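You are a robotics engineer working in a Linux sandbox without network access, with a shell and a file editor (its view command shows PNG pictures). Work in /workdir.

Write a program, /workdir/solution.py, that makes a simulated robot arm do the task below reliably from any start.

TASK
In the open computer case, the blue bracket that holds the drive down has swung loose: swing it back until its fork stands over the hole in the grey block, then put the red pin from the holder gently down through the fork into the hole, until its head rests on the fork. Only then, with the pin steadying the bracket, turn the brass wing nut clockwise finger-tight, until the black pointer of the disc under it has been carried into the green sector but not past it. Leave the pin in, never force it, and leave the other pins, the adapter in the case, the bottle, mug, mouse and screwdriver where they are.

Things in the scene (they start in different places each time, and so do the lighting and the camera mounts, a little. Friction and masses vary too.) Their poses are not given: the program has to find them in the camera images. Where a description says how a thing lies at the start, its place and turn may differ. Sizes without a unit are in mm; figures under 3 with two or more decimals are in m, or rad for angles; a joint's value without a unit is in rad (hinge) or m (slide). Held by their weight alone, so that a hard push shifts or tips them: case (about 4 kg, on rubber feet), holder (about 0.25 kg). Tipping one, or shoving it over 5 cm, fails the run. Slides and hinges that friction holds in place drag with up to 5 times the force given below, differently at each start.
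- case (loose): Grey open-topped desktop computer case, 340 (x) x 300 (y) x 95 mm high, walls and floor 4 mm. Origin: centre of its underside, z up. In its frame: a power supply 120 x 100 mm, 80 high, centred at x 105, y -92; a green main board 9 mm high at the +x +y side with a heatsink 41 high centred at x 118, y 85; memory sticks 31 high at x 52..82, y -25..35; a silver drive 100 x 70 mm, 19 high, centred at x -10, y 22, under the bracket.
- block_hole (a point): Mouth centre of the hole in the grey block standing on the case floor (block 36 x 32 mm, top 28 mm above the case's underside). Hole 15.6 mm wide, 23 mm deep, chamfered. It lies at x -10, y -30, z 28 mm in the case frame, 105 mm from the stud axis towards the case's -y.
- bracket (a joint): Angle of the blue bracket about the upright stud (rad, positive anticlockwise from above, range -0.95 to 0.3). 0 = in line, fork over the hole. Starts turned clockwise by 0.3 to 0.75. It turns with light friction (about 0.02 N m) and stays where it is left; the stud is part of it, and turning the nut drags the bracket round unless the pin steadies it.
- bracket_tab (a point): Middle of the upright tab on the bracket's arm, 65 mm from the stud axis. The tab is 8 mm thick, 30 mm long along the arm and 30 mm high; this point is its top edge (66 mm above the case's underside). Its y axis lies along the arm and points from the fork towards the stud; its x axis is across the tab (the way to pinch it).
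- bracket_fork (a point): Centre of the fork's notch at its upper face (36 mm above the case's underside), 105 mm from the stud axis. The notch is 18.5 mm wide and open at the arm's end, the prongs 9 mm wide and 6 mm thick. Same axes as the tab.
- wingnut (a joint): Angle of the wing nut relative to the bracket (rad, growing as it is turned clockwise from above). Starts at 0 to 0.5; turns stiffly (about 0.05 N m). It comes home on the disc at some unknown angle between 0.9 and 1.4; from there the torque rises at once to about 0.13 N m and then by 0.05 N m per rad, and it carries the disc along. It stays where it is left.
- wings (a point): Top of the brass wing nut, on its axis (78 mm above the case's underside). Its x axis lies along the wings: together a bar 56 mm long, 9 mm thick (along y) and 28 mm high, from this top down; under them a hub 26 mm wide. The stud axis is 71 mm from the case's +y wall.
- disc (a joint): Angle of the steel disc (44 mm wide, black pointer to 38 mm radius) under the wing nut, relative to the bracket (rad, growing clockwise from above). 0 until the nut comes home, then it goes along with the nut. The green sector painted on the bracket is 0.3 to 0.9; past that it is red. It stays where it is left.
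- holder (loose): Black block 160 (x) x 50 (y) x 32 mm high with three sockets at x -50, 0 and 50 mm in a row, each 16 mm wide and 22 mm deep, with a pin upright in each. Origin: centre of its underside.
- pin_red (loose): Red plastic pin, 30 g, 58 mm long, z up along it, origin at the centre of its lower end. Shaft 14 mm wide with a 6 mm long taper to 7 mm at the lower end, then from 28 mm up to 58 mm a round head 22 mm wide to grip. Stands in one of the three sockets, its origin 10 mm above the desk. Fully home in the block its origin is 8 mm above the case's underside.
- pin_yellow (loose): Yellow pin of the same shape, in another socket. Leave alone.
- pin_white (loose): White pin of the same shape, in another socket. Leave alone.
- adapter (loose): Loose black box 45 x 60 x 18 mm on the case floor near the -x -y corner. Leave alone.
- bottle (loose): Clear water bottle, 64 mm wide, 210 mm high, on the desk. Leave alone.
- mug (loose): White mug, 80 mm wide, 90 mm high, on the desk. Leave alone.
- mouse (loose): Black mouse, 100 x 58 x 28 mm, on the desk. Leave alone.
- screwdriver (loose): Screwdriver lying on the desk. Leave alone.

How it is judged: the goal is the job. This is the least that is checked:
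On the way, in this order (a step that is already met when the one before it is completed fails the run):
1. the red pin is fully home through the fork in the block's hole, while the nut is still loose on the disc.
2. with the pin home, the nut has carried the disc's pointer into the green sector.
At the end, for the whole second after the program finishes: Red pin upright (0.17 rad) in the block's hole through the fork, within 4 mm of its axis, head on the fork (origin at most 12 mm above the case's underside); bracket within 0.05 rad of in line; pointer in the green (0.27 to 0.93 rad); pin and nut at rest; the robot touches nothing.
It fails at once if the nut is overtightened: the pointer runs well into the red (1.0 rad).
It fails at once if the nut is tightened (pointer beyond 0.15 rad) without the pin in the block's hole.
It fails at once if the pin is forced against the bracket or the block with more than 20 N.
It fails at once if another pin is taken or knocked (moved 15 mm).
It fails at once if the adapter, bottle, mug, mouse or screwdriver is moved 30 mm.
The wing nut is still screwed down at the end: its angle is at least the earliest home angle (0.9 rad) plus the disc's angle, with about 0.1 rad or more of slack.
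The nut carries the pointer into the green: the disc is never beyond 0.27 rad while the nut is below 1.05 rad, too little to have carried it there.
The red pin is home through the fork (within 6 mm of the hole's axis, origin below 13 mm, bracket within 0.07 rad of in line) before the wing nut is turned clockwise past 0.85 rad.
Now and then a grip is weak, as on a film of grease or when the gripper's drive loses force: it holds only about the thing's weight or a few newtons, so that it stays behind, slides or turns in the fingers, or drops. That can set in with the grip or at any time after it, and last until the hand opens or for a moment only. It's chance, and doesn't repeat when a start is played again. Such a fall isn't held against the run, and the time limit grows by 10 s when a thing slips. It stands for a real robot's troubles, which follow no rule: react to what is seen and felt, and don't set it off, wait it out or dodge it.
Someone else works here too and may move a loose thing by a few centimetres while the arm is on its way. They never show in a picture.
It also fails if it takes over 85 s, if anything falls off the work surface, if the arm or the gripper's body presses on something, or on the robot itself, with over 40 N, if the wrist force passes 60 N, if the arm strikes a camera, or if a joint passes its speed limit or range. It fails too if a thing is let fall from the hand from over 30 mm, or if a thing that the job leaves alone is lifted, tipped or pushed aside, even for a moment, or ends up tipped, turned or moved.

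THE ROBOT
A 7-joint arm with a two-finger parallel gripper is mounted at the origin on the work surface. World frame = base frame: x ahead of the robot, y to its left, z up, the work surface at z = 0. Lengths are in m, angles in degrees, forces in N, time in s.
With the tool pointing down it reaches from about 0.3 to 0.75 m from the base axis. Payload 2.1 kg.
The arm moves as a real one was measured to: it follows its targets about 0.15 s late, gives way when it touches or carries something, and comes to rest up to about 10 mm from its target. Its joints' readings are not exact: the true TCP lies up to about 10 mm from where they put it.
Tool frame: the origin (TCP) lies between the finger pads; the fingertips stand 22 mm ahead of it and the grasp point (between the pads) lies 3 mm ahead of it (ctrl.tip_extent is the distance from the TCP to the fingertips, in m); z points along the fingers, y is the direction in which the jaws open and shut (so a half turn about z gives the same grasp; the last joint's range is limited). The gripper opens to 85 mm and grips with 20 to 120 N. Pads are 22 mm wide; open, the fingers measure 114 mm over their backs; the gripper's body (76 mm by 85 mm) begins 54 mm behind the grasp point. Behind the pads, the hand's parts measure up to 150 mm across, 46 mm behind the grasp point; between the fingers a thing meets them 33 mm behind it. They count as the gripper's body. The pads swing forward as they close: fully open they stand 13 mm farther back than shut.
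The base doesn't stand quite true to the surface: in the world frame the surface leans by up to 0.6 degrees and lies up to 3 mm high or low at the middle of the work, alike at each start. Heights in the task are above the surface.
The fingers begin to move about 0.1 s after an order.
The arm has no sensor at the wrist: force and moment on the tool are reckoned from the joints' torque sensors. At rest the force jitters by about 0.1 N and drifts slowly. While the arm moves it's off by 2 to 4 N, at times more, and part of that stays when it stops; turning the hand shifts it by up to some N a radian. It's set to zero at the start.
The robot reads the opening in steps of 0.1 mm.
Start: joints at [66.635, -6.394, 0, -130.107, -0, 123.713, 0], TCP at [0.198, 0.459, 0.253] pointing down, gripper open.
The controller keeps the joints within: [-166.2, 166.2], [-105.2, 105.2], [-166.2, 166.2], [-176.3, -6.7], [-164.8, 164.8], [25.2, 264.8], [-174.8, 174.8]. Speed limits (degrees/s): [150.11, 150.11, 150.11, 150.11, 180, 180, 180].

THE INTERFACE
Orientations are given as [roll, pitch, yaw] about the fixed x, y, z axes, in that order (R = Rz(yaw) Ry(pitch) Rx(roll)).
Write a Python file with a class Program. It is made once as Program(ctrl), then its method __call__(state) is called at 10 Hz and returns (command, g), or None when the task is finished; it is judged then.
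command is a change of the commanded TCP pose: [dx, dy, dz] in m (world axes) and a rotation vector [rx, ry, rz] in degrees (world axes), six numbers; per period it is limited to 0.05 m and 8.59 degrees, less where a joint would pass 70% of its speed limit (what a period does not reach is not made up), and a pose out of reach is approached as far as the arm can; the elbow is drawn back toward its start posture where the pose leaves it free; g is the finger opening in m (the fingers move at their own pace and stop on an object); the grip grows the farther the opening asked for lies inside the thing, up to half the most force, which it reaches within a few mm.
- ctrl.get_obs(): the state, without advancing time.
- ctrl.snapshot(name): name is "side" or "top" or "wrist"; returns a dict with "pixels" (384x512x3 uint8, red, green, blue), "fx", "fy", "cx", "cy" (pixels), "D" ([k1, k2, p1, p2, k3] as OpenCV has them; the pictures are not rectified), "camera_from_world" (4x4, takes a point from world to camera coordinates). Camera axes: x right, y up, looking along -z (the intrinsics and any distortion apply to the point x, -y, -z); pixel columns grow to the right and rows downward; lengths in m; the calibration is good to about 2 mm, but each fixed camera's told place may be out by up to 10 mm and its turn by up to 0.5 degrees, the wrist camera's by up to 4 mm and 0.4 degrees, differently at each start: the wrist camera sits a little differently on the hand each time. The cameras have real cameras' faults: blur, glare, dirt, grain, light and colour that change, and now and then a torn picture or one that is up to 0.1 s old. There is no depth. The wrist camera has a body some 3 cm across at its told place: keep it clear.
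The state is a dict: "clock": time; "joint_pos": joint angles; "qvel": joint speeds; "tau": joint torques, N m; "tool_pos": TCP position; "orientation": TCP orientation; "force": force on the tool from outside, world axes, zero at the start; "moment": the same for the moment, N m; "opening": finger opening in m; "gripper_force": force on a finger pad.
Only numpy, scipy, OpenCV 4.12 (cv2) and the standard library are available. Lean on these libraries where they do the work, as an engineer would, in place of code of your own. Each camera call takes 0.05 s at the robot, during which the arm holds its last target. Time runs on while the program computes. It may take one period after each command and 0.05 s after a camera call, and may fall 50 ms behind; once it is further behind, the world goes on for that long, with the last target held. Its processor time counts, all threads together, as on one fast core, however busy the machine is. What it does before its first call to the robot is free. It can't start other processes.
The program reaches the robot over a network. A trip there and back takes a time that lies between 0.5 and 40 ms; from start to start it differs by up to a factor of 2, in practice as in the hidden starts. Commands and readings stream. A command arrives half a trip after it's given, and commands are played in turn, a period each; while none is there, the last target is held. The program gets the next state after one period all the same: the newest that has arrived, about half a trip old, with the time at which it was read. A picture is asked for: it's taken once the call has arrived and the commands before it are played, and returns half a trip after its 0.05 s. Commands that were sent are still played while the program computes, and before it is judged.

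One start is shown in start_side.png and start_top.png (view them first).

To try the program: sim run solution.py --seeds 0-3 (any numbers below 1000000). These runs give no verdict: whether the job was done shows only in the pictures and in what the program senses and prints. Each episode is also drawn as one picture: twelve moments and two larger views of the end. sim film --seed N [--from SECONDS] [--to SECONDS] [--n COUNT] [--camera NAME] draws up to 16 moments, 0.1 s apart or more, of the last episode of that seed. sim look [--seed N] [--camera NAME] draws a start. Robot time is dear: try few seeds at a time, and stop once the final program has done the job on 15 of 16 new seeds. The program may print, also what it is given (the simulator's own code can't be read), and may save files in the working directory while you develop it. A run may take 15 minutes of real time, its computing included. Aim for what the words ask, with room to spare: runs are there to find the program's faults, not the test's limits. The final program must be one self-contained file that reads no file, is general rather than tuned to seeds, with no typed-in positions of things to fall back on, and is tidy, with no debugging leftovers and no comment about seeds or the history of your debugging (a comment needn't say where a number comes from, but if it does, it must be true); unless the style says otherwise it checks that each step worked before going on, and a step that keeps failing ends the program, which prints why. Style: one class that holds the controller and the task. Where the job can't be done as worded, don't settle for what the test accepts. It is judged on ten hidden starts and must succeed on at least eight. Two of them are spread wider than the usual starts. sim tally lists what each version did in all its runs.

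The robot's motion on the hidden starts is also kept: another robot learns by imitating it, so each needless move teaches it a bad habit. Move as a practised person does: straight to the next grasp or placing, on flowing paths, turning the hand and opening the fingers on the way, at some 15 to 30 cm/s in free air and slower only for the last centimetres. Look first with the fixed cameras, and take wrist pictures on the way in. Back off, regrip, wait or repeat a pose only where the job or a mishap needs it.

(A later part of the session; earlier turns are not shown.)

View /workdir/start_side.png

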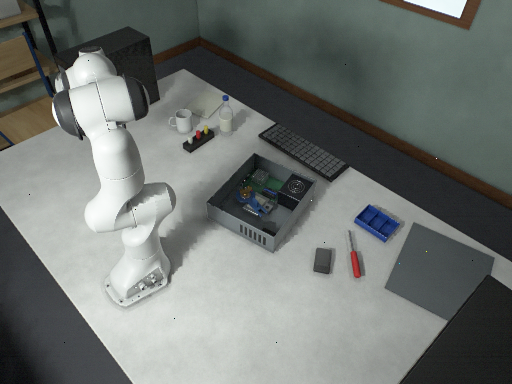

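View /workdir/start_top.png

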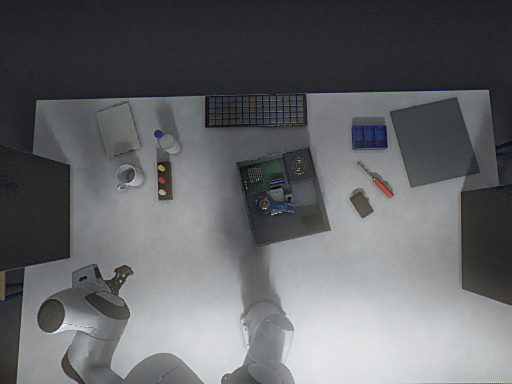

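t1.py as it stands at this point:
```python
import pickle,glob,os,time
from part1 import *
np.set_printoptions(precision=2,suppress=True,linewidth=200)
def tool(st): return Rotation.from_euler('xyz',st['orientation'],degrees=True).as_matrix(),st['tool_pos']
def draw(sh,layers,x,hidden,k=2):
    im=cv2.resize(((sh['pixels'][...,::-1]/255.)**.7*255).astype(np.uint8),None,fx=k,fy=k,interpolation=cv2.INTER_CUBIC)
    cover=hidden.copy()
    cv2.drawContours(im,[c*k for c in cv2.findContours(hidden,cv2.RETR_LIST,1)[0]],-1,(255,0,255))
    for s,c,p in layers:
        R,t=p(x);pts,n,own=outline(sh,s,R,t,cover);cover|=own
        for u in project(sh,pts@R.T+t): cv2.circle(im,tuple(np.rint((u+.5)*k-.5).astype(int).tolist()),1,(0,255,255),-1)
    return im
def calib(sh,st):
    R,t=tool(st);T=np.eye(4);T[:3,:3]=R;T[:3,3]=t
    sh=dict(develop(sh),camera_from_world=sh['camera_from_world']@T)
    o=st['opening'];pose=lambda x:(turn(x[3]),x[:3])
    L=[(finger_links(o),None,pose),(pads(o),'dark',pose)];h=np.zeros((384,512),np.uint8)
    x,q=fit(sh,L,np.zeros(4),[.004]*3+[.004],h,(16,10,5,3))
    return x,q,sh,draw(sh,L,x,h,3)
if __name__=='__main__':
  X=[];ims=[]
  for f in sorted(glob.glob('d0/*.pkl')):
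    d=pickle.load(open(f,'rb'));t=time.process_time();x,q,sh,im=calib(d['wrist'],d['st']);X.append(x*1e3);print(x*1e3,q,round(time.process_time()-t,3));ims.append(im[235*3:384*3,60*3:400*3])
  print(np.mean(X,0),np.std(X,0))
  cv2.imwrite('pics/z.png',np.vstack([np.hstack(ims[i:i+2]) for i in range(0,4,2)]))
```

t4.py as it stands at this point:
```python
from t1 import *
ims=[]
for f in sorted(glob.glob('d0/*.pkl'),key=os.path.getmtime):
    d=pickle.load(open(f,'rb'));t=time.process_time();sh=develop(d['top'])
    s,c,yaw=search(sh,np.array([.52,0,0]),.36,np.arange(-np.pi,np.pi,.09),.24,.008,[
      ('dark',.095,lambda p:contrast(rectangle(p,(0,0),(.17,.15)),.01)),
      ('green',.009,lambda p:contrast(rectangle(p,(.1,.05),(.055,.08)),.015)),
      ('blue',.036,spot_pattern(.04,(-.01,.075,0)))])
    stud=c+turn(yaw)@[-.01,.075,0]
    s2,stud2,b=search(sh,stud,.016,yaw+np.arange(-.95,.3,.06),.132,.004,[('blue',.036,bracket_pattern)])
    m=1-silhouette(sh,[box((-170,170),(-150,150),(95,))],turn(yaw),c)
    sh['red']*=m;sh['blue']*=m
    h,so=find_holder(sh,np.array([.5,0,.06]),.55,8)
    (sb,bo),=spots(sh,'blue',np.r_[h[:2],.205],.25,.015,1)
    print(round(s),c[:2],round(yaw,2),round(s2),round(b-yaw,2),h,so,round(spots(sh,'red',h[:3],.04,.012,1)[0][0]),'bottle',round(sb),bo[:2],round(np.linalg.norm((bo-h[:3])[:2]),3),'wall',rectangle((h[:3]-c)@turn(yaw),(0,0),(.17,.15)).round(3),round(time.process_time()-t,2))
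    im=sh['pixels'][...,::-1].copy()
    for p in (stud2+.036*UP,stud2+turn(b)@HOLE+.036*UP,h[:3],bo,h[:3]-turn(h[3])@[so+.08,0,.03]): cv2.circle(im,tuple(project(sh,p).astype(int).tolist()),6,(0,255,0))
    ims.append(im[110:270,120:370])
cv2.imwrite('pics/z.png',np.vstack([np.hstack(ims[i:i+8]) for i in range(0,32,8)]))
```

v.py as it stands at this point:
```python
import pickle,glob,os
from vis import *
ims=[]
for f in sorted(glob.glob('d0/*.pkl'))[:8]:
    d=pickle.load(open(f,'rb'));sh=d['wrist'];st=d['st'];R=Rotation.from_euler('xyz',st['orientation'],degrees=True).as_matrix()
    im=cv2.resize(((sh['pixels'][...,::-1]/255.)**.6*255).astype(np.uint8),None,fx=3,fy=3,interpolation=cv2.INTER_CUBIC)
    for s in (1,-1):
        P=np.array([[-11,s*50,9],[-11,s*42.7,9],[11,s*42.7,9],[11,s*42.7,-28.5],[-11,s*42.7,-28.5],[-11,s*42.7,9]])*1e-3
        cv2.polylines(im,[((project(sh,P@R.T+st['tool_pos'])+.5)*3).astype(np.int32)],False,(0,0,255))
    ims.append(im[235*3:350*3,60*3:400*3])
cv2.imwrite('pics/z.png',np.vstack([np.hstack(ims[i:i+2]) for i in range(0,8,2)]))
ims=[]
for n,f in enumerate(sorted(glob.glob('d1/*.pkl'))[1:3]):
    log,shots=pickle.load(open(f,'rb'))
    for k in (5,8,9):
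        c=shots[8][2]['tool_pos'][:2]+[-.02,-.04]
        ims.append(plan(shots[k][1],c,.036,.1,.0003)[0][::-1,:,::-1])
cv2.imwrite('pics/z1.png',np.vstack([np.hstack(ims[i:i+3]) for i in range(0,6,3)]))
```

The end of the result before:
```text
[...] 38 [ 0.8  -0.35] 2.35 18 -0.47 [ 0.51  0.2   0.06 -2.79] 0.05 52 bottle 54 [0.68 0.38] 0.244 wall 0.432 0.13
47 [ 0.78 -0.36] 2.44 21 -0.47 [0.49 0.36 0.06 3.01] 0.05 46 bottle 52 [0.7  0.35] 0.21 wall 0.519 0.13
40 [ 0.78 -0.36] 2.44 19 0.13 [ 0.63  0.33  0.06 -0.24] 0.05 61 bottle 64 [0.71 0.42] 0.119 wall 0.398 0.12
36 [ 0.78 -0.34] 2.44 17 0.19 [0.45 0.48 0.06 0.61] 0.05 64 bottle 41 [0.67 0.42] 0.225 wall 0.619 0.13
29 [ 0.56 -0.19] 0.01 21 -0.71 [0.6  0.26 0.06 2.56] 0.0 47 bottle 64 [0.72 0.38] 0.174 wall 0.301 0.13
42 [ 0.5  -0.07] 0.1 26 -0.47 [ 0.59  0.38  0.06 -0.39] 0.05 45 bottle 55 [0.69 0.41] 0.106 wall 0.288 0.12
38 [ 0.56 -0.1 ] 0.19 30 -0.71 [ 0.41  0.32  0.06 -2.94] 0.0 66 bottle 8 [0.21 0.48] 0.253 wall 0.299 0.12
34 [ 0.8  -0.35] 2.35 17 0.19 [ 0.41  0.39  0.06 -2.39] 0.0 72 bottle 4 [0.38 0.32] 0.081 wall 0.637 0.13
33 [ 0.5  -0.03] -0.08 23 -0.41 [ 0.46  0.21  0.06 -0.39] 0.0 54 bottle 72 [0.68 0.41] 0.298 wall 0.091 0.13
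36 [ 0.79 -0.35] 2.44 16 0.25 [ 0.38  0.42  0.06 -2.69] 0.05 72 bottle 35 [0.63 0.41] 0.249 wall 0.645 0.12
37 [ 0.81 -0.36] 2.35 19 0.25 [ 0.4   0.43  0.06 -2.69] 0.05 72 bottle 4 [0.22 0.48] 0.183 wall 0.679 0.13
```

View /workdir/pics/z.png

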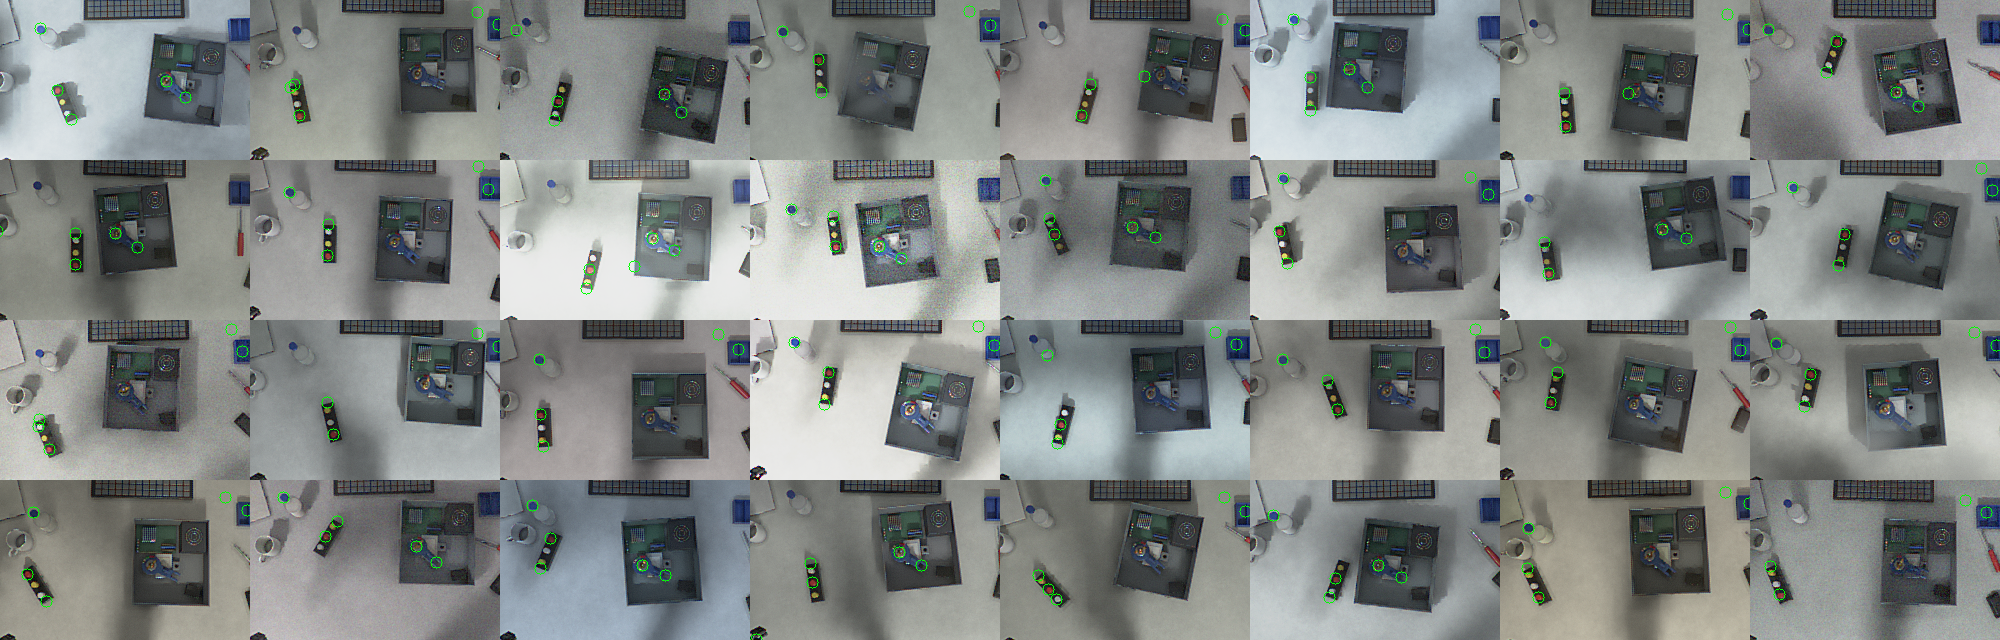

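```bash
cd /workdir; python3 - <<'E'
s=open('t4.py').read()
s=s.replace("""(.055,.08)),.015)),
      ('blue',.036,spot_pattern(.04,(-.01,.075,0)))])""","(.055,.08)),.015))])")
open('t4.py','w').write(s)
E
python3 t4.py | cut -c1-40 | paste - - - 
cat > part2.py <<'E'


# ---------------------------------------------------------------- the robot and its task

PERIOD = 0.1
TOP_SPEED, TOP_TURN_RATE = 0.29, 1.3
CRUISE_Z = 0.205  # TCP height at which a carried pin clears the case's wall
LAG = np.array([0.2, 0.4, 0.3, 0.1])  # the arm's place as a blend of its last four targets, oldest first
# Calibration of this robot, from wrist pictures: how the true hand is turned against its readings
# (about the outward, sideways and upward axes), and the mean offset of the fitted pad outlines.
HAND_SKEW = np.radians([1.1, 0.35, -1.45])
PAD_BIAS = np.array([-0.9, 0.3, -1.8]) * MM
POINTER_GOAL = 0.6
TRIES = 4


class Program:
    """Each step of the task is a generator that yields one command per period."""

    def __init__(self, ctrl):
        self.ctrl = ctrl
        self.sense(ctrl.get_obs())
        self.sent = self.aim = (self.place, self.attitude)
        self.recent = deque([self.aim] * len(LAG), len(LAG))
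        self.trim = np.zeros(6)  # added to the aim to cancel the arm's stiction
        self.opening = self.state["opening"]
        self.mount_error = np.zeros(3)
        self.case = self.holder = self.socket = self.bottle = None
        self.held = None  # the gripped pin: its head's place in the tool frame, and its lean between the pads
        self.sightings = []  # fits of the thing that the hand is heading for
        self.steps = self.run()

    def __call__(self, state):
        self.sense(state)
        try:
            return next(self.steps, None)
        except RuntimeError as reason:
            print(f"Stopped: {reason}")
            return None

    def run(self):
        self.persist(self.survey, "the top camera shows no case, or no red pin in a holder")
        self.persist(self.calibrate_mount, "the wrist camera does not show the finger pads")
        for step, failure in ((self.swing_bracket, "the bracket could not be brought into line"),
                              (self.set_pin, "the red pin could not be put home"),
                              (self.tighten_nut, "the pointer could not be brought into the green")):
            for _ in range(TRIES):
                if (yield from step()):
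                    break
            else:
                raise RuntimeError(failure)
        print("Done: bracket in line, pin home, pointer in the green.")

    @staticmethod
    def persist(look, failure):
        if not any(look() for _ in range(TRIES)):
            raise RuntimeError(failure)

    def mishap(self, what):
        print(f"{self.state['clock']:.1f} s: {what}")
        return False

    # ------------------------------------------------------------ motion

    def sense(self, state):
        self.state = state
        self.place = np.array(state["tool_pos"])
        self.skew = Rotation.from_rotvec(turn(np.arctan2(self.place[1], self.place[0])) @ HAND_SKEW)
        self.attitude = self.skew * Rotation.from_euler("xyz", state["orientation"], degrees=True)
        self.yaw = self.attitude.as_euler("xyz")[2]

    def command(self, place, attitude, adapt=(1, 1, 1, 1, 1, 1)):
        """The command for this aim. The axes marked in adapt also trim away their tracking error."""
        places = np.array([p for p, _ in self.recent])
        errors = np.c_[places - self.place, [(a * self.attitude.inv()).as_rotvec() for _, a in self.recent]]
        pace = np.linalg.norm((errors[-1] - errors[0]).reshape(2, 3), axis=1) / (3 * PERIOD)
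        gain = np.repeat(0.28 / (1 + (pace / [0.09, 0.15]) ** 2), 3)
        bound = np.repeat([12 * MM, 0.07], 3)
        self.trim = np.clip(self.trim + gain * adapt * (LAG @ errors), -bound, bound)
        self.aim = (place, attitude)
        self.recent.append(self.aim)
        shift = limited(place + self.trim[:3] - self.sent[0], 0.04)
        twist = limited((Rotation.from_rotvec(self.trim[3:]) * attitude * self.sent[1].inv()).as_rotvec(), 0.147)
        self.sent = (self.sent[0] + shift, Rotation.from_rotvec(twist) * self.sent[1])
        return np.r_[shift, np.degrees(twist)], self.opening

    def approach(self, goal, height, hover, look, opening=None, obstacle=None):
        """Rise to height, cross over and come down on goal(), which look() refines on the way in.

        The last stretch, of length hover, is entered only once two pictures agree and the hand
        is lined up. Returns whether the hand arrived.
        """
        (start, start_attitude), (planned, planned_attitude) = self.aim, goal()
        above = [np.r_[start[:2], max(start[2], height)], np.r_[planned[:2], height]]
        path = rounded_path([start, above[0], *self.detour(*above), above[1], planned],
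                            np.clip((height - planned[2]) / 3.5, 5 * MM, 35 * MM))
        length = (len(path) - 1) * MM
        clear = min(np.clip(height - start[2], 0, 30 * MM), length / 3)  # the rise before the hand may turn
        swing = (planned_attitude * start_attitude.inv()).magnitude()
        speed_cap = np.clip((length - clear - hover) * TOP_TURN_RATE / (swing + 0.1), 0.08, TOP_SPEED)
        self.sightings = []
        done = speed = spin = 0.0
        shift, resting_force = np.zeros(3), deque(maxlen=6)
        since_look, waited, entered = 2, 0, False
        while waited < 30:
            if self.held is not None and self.state["opening"] < 18 * MM:
                self.held = None
                return self.mishap("the pin slipped from the fingers")
            left, since_look = length - done, since_look + 1
            near = np.linalg.norm((self.place - planned - shift)[:2]) < 0.07
            if near and done >= clear and left > hover / 2 and since_look >= 3:
                look()
                since_look = 0
            place, attitude = goal()
            miss = np.linalg.norm((self.place - place)[:2])
            agreed = len(self.sightings) > 1 and np.linalg.norm((self.sightings[-1] - self.sightings[-2])[:2]) < 5 * MM
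            entered |= agreed and miss < 4 * MM and (attitude * self.attitude.inv()).magnitude() < 0.1
            if left > hover - MM or not resting_force:
                resting_force.append(self.state["force"][2])
            elif self.state["force"][2] - np.median(resting_force) > 8 or miss > 9 * MM:
                return self.mishap("the way in was blocked, or the thing has moved")
            if left < MM / 2 and (miss < 1.3 * MM and abs(self.place[2] - place[2]) < 4 * MM or waited > 8):
                return True

            room = max(left if entered else left - hover, 0.0)
            speed = min(speed + 0.07, speed_cap, 0.025 + 1.7 * left, np.sqrt(room))
            done += min(speed * PERIOD, room)
            waited = waited + 1 if room < MM / 2 else 0
            shift += limited(0.6 * (place - planned - shift), 12 * MM)
            twist = (attitude * self.aim[1].inv()).as_rotvec()
            if done >= clear:
                self.opening = opening or self.opening
                time_left = max(left - hover - 0.03, 0) / speed_cap + 0.17
                spin = min(spin + 0.45, TOP_TURN_RATE, np.linalg.norm(twist) / time_left)
            yield self.command(path[round(done / MM)] + shift,
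                               Rotation.from_rotvec(limited(twist, spin * PERIOD)) * self.aim[1])
        return self.mishap("no steady view of the goal from above")

    def detour(self, start, end):
        """A waypoint that leads round the bottle, where the straight line passes close to it."""
        if self.bottle is None:
            return []
        line, to_bottle = (end - start)[:2], self.bottle - start[:2]
        share = to_bottle @ line / max(line @ line, 1e-9)
        away = share * line - to_bottle
        if not 0 < share < 1 or np.linalg.norm(away) > 0.14:
            return []
        return [np.r_[self.bottle + 0.15 * away / np.linalg.norm(away), end[2]]]

    def rise(self, height):
        start, attitude = self.aim
        for share in np.linspace(0, 1, int(4 + height / 0.025))[1:]:
            yield self.command(start + UP * height * share ** 2 * (3 - 2 * share), attitude)

    def grip(self, width):
        """Close on a thing; returns whether the fingers stopped at its width."""
        self.opening = max(width - 8 * MM, 0.0)
        for tick in range(12):
            before = self.state["opening"]
            yield self.command(*self.aim, adapt=tick < 2)
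            if tick > 1 and abs(self.state["opening"] - before) < 0.5 * MM:
                break
        return abs(self.state["opening"] - width) < 3 * MM

    def release(self, opening):
        self.opening, self.held = opening, None
        for _ in range(8):
            if self.state["opening"] > opening - 8 * MM:
                break
            yield self.command(*self.aim, adapt=0)

    # ------------------------------------------------------------ looking

    def survey(self):
        """Rough places of the case, the holder and the bottle from the top camera."""
        shot, middle = develop(self.ctrl.snapshot("top")), np.array([0.525, 0.0, 0.0])  # of the arm's reach
        score, centre, yaw = search(shot, middle, 0.36, np.arange(-np.pi, np.pi, 0.09), 0.24, 8 * MM, [
            ("dark", 95 * MM, lambda p: contrast(rectangle(p, (0, 0), (0.17, 0.15)), 10 * MM)),
            ("green", 9 * MM, lambda p: contrast(rectangle(p, (0.1, 0.05), (0.055, 0.08)), 15 * MM))])
        blueness, stud, bracket = search(shot, centre + turn(yaw) @ [-0.01, 0.075, 0], 0.024,
                                         yaw + np.arange(-0.85, -0.2, 0.06), 0.132, 4 * MM,
                                         [("blue", 36 * MM, bracket_pattern)])
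        self.case = np.r_[stud, yaw, bracket, bracket - 0.25]
        for channel in ("red", "blue"):
            shot[channel] *= 1 - silhouette(shot, [box((-170, 170), (-150, 150), (95,))], turn(yaw), centre)
        found = find_holder(shot, middle + UP * (PIN_HOLDER_Z + 5 * MM), 0.6, 6)
        if score < 10 or blueness < 2 or found is None:
            return False
        self.holder, self.socket = found
        (blueness, cap), = spots(shot, "blue", np.r_[self.holder[:2], 0.205], 0.3, 15 * MM, 1)
        self.bottle = cap[:2] if blueness > 15 else None
        return True

    def calibrate_mount(self):
        """Measure the wrist camera's mounting error by where it sees the open pads."""
        rotation, opening = (self.skew.inv() * self.attitude).as_matrix(), self.state["opening"]

        def pose(x):
            return rotation, self.place + rotation @ (x + PAD_BIAS)

        shot = develop(self.ctrl.snapshot("wrist"))
        self.mount_error, ((matched, visible),) = fit(
            shot, [(finger_links(opening), None, pose), (pads(opening), "dark", pose)],
            np.zeros(3), [4 * MM] * 3, np.zeros(shot["dark"].shape, np.uint8), (16, 10, 5, 3))
        return matched > 0.55 * visible and np.linalg.norm(self.mount_error) < 8 * MM

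    def wrist_view(self):
        """A wrist picture with its pose corrected, and the mask of the fingers in it."""
        shot = develop(self.ctrl.snapshot("wrist"))
        camera = np.linalg.inv(shot["camera_from_world"])
        tool = camera @ self.camera_from_tool
        correction = np.eye(4)
        correction[:3, :3] = self.skew.as_matrix()
        correction[:3, 3] = tool[:3, 3] - self.skew.apply(tool[:3, 3] + tool[:3, :3] @ self.mount_error)
        shot["camera_from_world"] = np.linalg.inv(correction @ camera)
        shot["tool"] = (correction[:3, :3] @ tool[:3, :3], tool[:3, 3])
        opening = self.state["opening"]
        return shot, silhouette(shot, pads(opening) + finger_links(opening), *shot["tool"])

    def sighted(self, x):
        """Note a good fit; returns the best estimate, which outvotes a single torn or late picture."""
        if self.sightings and np.linalg.norm((x - self.sightings[-1])[:2]) > 12 * MM:
            self.sightings = []
        self.sightings.append(x)
        return np.median(self.sightings[-3:], axis=0) if len(self.sightings) > 2 else x

    def look_at_case(self):
        shot, hidden = self.wrist_view()
        if self.held is not None:
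            hidden = hidden | self.measure_held_pin(shot, hidden)
        else:
            hidden = hidden | (shot["red"] > 25)
        for afresh in (False, True):
            guess = find_case(shot, self.case) if afresh else self.case
            x, counts = fit(shot, CASE_LAYERS, guess, [4 * MM] * 3 + [0.03, 0.03, 0.2], hidden)
            matched, visible = counts[1]
            if matched > max(45, 0.6 * visible) and counts[2:, 0].sum() >= 0.4 * counts[2:, 1].sum():
                self.case = self.sighted(x)
                break
        return shot

    def look_at_holder(self):
        shot, hidden = self.wrist_view()
        for afresh in (False, True):
            found = find_holder(shot, self.holder[:3], 0.1, 2) if afresh else (self.holder, self.socket)
            if found is None:
                return
            guess, socket = found
            layers = [(PIN[:1], "red", lambda x: (np.eye(3), x[:3])),
                      (HOLDER, "dark", lambda x: (turn(x[3]), x[:3] - turn(x[3]) @ [socket, 0, PIN_HOLDER_Z]))]
            x, counts = fit(shot, layers, guess, [4 * MM] * 3 + [0.1], hidden)
            if np.all(counts[:, 0] > np.maximum(15, [0.65, 0.45] * counts[:, 1])):
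                self.holder, self.socket = np.r_[self.sighted(x[:3]), x[3]], socket
                return

    @staticmethod
    def pin_in_hand(held, rotation, origin):
        """World pose of the gripped pin for a pose of the tool."""
        return rotation @ Rotation.from_euler("xy", [np.pi, held[3]]).as_matrix(), origin + rotation @ held[:3]

    def measure_held_pin(self, shot, hidden):
        """Update how the pin sits between the pads; returns its mask."""
        def pose(x):
            return self.pin_in_hand(x, *shot["tool"])

        x, ((matched, visible),) = fit(shot, [(PIN, "red", pose)], self.held, [2 * MM, MM, 2 * MM, 0.02], hidden,
                                       (12, 6, 3))
        if matched > max(12, 0.5 * visible):
            self.held = x
        return silhouette(shot, PIN, *pose(self.held))

    # ------------------------------------------------------------ the bracket

    def bracket_angle(self):
        return self.case[BRACKET_YAW] - self.case[CASE_YAW]

    def swing_bracket(self):
        def tab_grasp():  # the camera is on the fork's side
            yaw = self.case[BRACKET_YAW]
            return self.case[:3] + turn(yaw) @ [0, -0.065, 0.070], pointing_down(yaw + np.pi / 2)

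        if not (yield from self.approach(tab_grasp, CRUISE_Z, 35 * MM, self.look_at_case, 30 * MM)):
            return False
        if (yield from self.grip(8 * MM)):
            for _ in range(TRIES):
                yield from self.carry_tab()
                if abs(self.bracket_angle()) < 0.018:
                    break
        yield from self.release(30 * MM)
        return bool(self.sightings) and abs(self.bracket_angle()) < 0.03 or self.mishap("the bracket is not in line")

    def carry_tab(self):
        """Carry the pinched tab round the stud into line, then measure where the fork stands."""
        (start, attitude), stud = self.aim, self.case[:3]
        angle, start_yaw = -self.bracket_angle(), self.yaw
        for share in np.r_[np.linspace(0, 1, int(3 + 12 * abs(angle)))[1:], 1, 1, 1]:
            swing = Rotation.from_rotvec(UP * angle * share ** 2 * (3 - 2 * share))
            yield self.command(stud + swing.apply(start - stud), swing * attitude, adapt=(0.4, 0.4, 0, 0, 0, 1))
        self.case[BRACKET_YAW:] += wrap(self.yaw - start_yaw)
        self.sightings = []
        self.look_at_case()

    # ------------------------------------------------------------ the pin

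    def set_pin(self):
        if self.held is None and not (yield from self.take_pin()):
            return False
        return (yield from self.insert_pin())

    def pin_yaw(self):
        """Hand yaw nearest the one for the hole that keeps clear of the other pins and the bottle."""
        wanted = self.case[CASE_YAW] + np.pi / 2

        def cost(yaw):
            if self.bottle is None:
                return abs(yaw - wanted)
            widest = np.array([[0, 0.05, 0], [0, -0.05, 0], [-0.073, 0.008, 0]])  # knuckles and camera
            gap = np.linalg.norm((self.holder[:3] + widest @ turn(yaw).T)[:, :2] - self.bottle, axis=1).min()
            return abs(yaw - wanted) + 100 * max(0.095 - gap, 0)

        return min(wrap(self.holder[3] - 0.5, np.pi) + 0.5 + np.linspace(-0.7, 0.7, 29), key=cost)

    def take_pin(self):
        def head_grasp():
            return self.holder[:3] + UP * 16 * MM, pointing_down(self.pin_yaw())

        if not (yield from self.approach(head_grasp, CRUISE_Z, 35 * MM, self.look_at_holder, 42 * MM)):
            return False
        if not (yield from self.grip(22 * MM)):
            yield from self.release(42 * MM)
            return self.mishap("the fingers missed the pin's head")
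        self.held = np.r_[self.attitude.inv().apply(self.holder[:3] - self.place) * [1, 0, 1], 0.0]
        return True

    def hole(self):
        """The hole's axis, level with the case's underside."""
        return self.case[:3] + turn(self.case[CASE_YAW]) @ HOLE

    def pin_height(self):
        """How far the gripped pin is above home."""
        return self.place[2] + self.attitude.apply(self.held[:3])[2] - self.case[2] - PIN_HOME_Z

    def insert_pin(self):
        def over_fork():  # the pin upright, its tip just above the notch
            attitude = pointing_down(self.case[CASE_YAW] + 1.35) * Rotation.from_euler("y", -self.held[3])
            return self.hole() + UP * (PIN_HOME_Z + 33 * MM) - attitude.apply(self.held[:3]), attitude

        if not (yield from self.approach(over_fork, CRUISE_Z, 25 * MM, self.look_at_case)):
            return False
        if abs(self.bracket_angle()) > 0.05:
            raise RuntimeError("the bracket has moved out of line again")
        place, attitude = self.aim
        forces = [self.state["force"][2]]
        for depth in np.arange(3, 43, 3) * MM:
            free = depth < 15 * MM
            yield self.command(place - UP * depth, attitude, adapt=free)
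            if self.state["force"][2] - np.median(forces) > 6:
                break
            forces.append(self.state["force"][2])
        else:
            yield self.command(*self.aim, adapt=0)
        self.measure_held_pin(*self.wrist_view())
        if self.pin_height() > 7 * MM:
            return self.mishap(f"the pin stopped {self.pin_height() / MM:.0f} mm short of home")
        yield from self.release(38 * MM)
        return True

    # ------------------------------------------------------------ the wing nut

    def tighten_nut(self):
        def wing_grasp():
            return self.case[:3] + UP * 79 * MM, pointing_down(self.case[NUT_YAW])

        if not (yield from self.approach(wing_grasp, self.case[2] + 0.14, 40 * MM, self.look_at_case, 34 * MM)):
            return False
        if (yield from self.grip(9 * MM)):
            yield from self.turn_wings()
        yield from self.release(34 * MM)
        yield from self.rise(50 * MM)
        for _ in range(2):
            yield self.command(*self.aim)
        pointer = self.look_at_dial()
        return pointer is not None and abs(pointer - POINTER_GOAL) < 0.25

    def look_at_dial(self):
        shot, hidden = self.wrist_view()
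        x, _ = fit(shot, CASE_LAYERS[:3], self.case, [MM, MM, MM / 4, 0.003, 0.003, 0.03], hidden, (5, 3))
        return read_pointer(shot, x, hidden)

    def turn_wings(self):
        """Turn clockwise, never by more than the pointer was last seen to have left to go."""
        place, yaw = self.aim[0], self.aim[1].as_euler("xyz")[2]
        end = self.case[BRACKET_YAW] - 0.9 - POINTER_GOAL  # safe even if the nut comes home at its earliest
        rate = 0.0
        for tick in range(60):
            self.case[NUT_YAW] = self.yaw
            if self.state["opening"] > 13 * MM:
                self.mishap("the wings turned in the fingers")
                return
            if tick % 3 == 0 and self.case[BRACKET_YAW] - self.yaw > 0.95:
                pointer = self.look_at_dial()
                if pointer is not None:
                    end = max(self.yaw - (POINTER_GOAL - pointer), self.case[BRACKET_YAW] - 1.5 - POINTER_GOAL)
                if self.yaw - end < 0.07:
                    return
            rate = np.clip(4 * (yaw - end), 0, min(rate + 0.3, 1.0))
            yaw -= rate * PERIOD
            yield self.command(place, pointing_down(yaw), adapt=(0, 0, 0, 0, 0, 1))
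E
python3 - <<'E'
s=open('part2.py').read()
s=s.replace(", opening=None, obstacle=None",", opening=None")
s=s.replace("""        self.mount_error = np.zeros(3)
""","""        self.camera_from_tool = self.mount_error = None
""")
s=s.replace("""        self.mount_error, ((m""","""        self.camera_from_tool = shot["camera_from_world"] @ np.vstack([np.c_[rotation, self.place], [0, 0, 0, 1]])
        self.mount_error, ((m""")
open('part2.py','w').write(s)
E
cat > dev_tail.py <<'E'

import pickle,os,time
np.set_printoptions(precision=1,suppress=True,linewidth=200)
_Base=Program;_fit=fit;_rp=read_pointer;EV=[];NOW=[0]
def fit(shot,layers,guess,sigma,hidden,*a,**k):
    x,c=_fit(shot,layers,guess,sigma,hidden,*a,**k)
    EV.append((NOW[0],'fit',{k:shot[k] for k in ('pixels','fx','fy','cx','cy','D','camera_from_world','tool') if k in shot},[(s,ch,p(x)) for s,ch,p in layers],hidden,x.copy(),c,np.array(guess)))
    return x,c
def read_pointer(*a):
    p=_rp(*a);EV.append((NOW[0],'msg',f'pointer {p}'));return p
class Tap:
    def __init__(s,c): s.c=c;s.get_obs=c.get_obs;s.key=None;s.tip_extent=c.tip_extent
    def snapshot(s,n):
        sh=s.c.snapshot(n)
        if s.key is None: s.key=int(abs(sh['camera_from_world'][0][3])*1e9)%100000
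        EV.append((NOW[0],'shot',n,sh));return sh
class Program(_Base):
    def __init__(s,c): s.log=[];EV.clear();super().__init__(Tap(c))
    def __call__(s,st):
        NOW[0]=st['clock']
        try: r=super().__call__(st)
        except Exception: s.save();raise
        s.log.append((st,s.aim[0],s.aim[1].as_matrix(),s.attitude.as_matrix(),s.trim.copy(),s.opening))
        if len(s.log)==1: print('key',s.ctrl.key)
        if r is None: s.save()
        return r
    def save(s):
        os.makedirs('d3',exist_ok=True);pickle.dump((s.log,EV),open(f'd3/{s.ctrl.key}.pkl','wb'))
    def run(s):
        try: yield from super().run()
        except RuntimeError as e: print('STOP',e)
        t=s.state['clock'];pts=[e[2][8:13] for e in EV if e[1]=='msg']
        weak=[round(a[0]['clock'],1) for a,b,c in zip(s.log[4:],s.log,s.log[3:]) if a[5]==b[5] and a[0]['opening']-a[5]>.003 and abs(a[0]['opening']-c[0]['opening'])<.0005 and a[0]['gripper_force']<20]
        s.opening=.08
        yield from s.rise(.07)
        p=s.case[:3]+turn(s.case[3])@[0,-.02,.17]
        for i in range(36): yield s.command(s.aim[0]+limited(p-s.aim[0],.02),Rotation.from_rotvec(UP*np.clip(s.case[3]+1.57-s.aim[1].as_euler('xyz')[2],-.13,.13))*s.aim[1])
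        sh,h=s.wrist_view()
        L=[(PIN[:1],'red',lambda x:(np.eye(3),x[:3]+turn(x[3])@(HOLE+x[6:9])+UP*PIN_HOME_Z))]+CASE_LAYERS
        x,c=fit(sh,L,np.r_[s.case,0,0,0],[.004]*3+[.05,.05,.2]+[.005]*3,h)
        print(f'END t={t:.1f} bracket {x[4]-x[3]:.3f} nut {x[4]-x[5]:.2f} pin {x[6:]*1e3} {c[0]} ptr',*pts,'weak',weak[:1],weak[-1:])
E
cat > mk.sh <<'E'
cat part1.py part2.py > solution.py; cat solution.py dev_tail.py > dev.py
E
cat > show.py <<'E'
import sys
from t1 import *
log,EV=pickle.load(open(f'd3/{sys.argv[1]}.pkl','rb'));a,b=map(float,sys.argv[2:4]);mode=sys.argv[4]
np.set_printoptions(precision=1)
out=[];ims=[]
if 's' in mode:
  for st,p,R,Rm,trim,g in log:
    out.append((st['clock'],f"{p*1e3} e{(st['tool_pos']-p)*1e3} r{Rotation.from_matrix(Rm@R.T).as_rotvec(degrees=True)} F{st['force']} {st['opening']*1e3:.1f} {st['gripper_force']:.0f}"))
for e in EV:
    if e[1]=='msg': out.append((e[0],e[2]))
    if e[1]=='fit' and a<=e[0]<=b:
        if 'f' in mode: out.append((e[0],f'   FIT {e[5]*1e3} {e[6].tolist()}'))
        im=draw(e[2],[(s,c,lambda x,p=p:p) for s,c,p in e[3]],None,e[4].astype(np.uint8))[40:700,150:830];im=cv2.resize(im,None,fx=.5,fy=.5,interpolation=cv2.INTER_AREA) if 'B' not in mode else im
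        cv2.putText(im,f'{e[0]:.1f}',(5,20),0,.7,(0,255,0),2);ims.append(im)
for t,s in sorted(out,key=lambda o:o[0]):
    if a<=t<=b: print(f'{t:.2f}',' '.join(s.split()))
if ims:
    n=3 if 'B' in mode else 6
    ims+=[ims[0]*0]*(-len(ims)%n);cv2.imwrite('pics/z.png',np.vstack([np.hstack(ims[i:i+n]) for i in range(0,len(ims),n)]))
E
sh mk.sh; sim run dev.py --seeds 0-2
```

```text
26 [ 0.51 -0.17] -0.17 31 -0.53 [0.48 0.	23 [ 0.55 -0.17] 0.01 22 -0.35 [ 0.35  0	25 [ 0.47 -0.18] -0.17 17 -0.65 [ 0.44  
16 [0.53 0.02] -0.26 10 -0.47 [0.61 0.28	23 [ 0.54 -0.14] -0.17 20 -0.41 [0.38 0.	24 [0.57 0.09] -0.08 24 -0.71 [ 0.53  0.
23 [ 0.48 -0.04] -0.08 24 -0.41 [ 0.33  	26 [ 0.5 -0.1] 0.19 26 -0.77 [ 0.68  0.2	23 [0.57 0.01] 0.1 21 -0.65 [ 0.42  0.24
22 [ 0.5 -0.1] 0.01 30 -0.65 [ 0.43  0.2	21 [ 0.53 -0.11] -0.08 38 -0.41 [ 0.4   	25 [ 0.54 -0.02] 0.1 50 -0.59 [ 0.51  0.
21 [ 0.58 -0.03] -0.08 18 -0.35 [ 0.56  	22 [ 0.49 -0.12] 0.01 22 -0.47 [0.56 0.4	25 [ 0.58 -0.16] 0.19 25 -0.53 [ 0.36  0
24 [ 0.51 -0.07] -0.17 22 -0.53 [ 0.53  	17 [0.57 0.  ] -0.08 22 -0.71 [ 0.34  0.	18 [ 0.58 -0.18] -0.08 28 -0.35 [ 0.37  
23 [ 0.48 -0.11] 0.01 22 -0.41 [0.48 0.4	27 [ 0.47 -0.14] -0.17 40 -0.53 [ 0.61  	23 [ 0.56 -0.14] 0.1 23 -0.59 [ 0.41  0.
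23 [ 0.58 -0.06] -0.08 26 -0.41 [ 0.51  	22 [ 0.5  -0.05] -0.17 29 -0.41 [0.49 0.	21 [ 0.5  -0.04] 0.1 28 -0.77 [ 0.63  0.
23 [ 0.51 -0.09] 0.01 25 -0.41 [0.45 0.4	18 [ 0.56 -0.18] -0.08 21 -0.65 [0.6  0.	28 [ 0.5  -0.07] 0.1 26 -0.47 [ 0.59  0.
23 [ 0.57 -0.1 ] 0.1 30 -0.65 [ 0.41  0.	19 [ 0.57 -0.05] -0.17 24 -0.53 [ 0.41  	23 [ 0.51 -0.03] -0.17 23 -0.29 [ 0.46  
26 [ 0.56 -0.09] 0.01 24 -0.71 [ 0.38  0	21 [ 0.54 -0.12] 0.01 21 -0.29 [ 0.4   0	
seed 0: ran (39.89 s, 0.07 s of it while the program computed)
  peaks (forces smoothed over 0.04 s; joint_speed as a share of its limit): {'wrist_N': 13.97, 'joint_speed': 0.51}
  printed:
    key 76989
    5.6 s: the bracket is not in line
    9.7 s: the bracket is not in line
    22.0 s: the pin stopped 13 mm short of home
    Done: bracket in line, pin home, pointer in the green.
    END t=34.3 bracket -0.028 nut 1.67 pin [-5.1  0.2 -4.8] [32 38] ptr 0.050 0.200 0.410 0.520 0.570 0.550 weak [] []
seed 1: ran (32.05 s, 0.07 s of it while the program computed)
  peaks (forces smoothed over 0.04 s; joint_speed as a share of its limit): {'wrist_N': 8.27, 'joint_speed': 0.54}
  printed:
    key 94512
    Done: bracket in line, pin home, pointer in the green.
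    END t=26.5 bracket -0.032 nut 1.93 pin [-5.  -0.8 -6. ] [37 37] ptr 0.010 0.030 0.280 0.460 0.540 0.540 weak [] []
seed 2: ran (41.01 s, 0.09 s of it while the program computed)
  peaks (forces smoothed over 0.04 s; joint_speed as a share of its limit): {'wrist_N': 11.04, 'joint_speed': 0.51}
  printed:
    key 19803
    17.7 s: the pin stopped 9 mm short of home
    19.8 s: the way in was blocked, or the thing has moved
    23.2 s: the pin stopped 11 mm short of home
    Done: bracket in line, pin home, pointer in the green.
    END t=35.5 bracket -0.029 nut 1.79 pin [-4.9 -0.6 -4.6] [37 37] ptr 0.030 0.230 0.450 0.540 0.540 weak [] []
seed 0 drawn, picture: /workdir/pics/film_42_0.png
seed 1 drawn, picture: /workdir/pics/film_42_1.png
seed 2 drawn, picture: /workdir/pics/film_42_2.png
3 run
```

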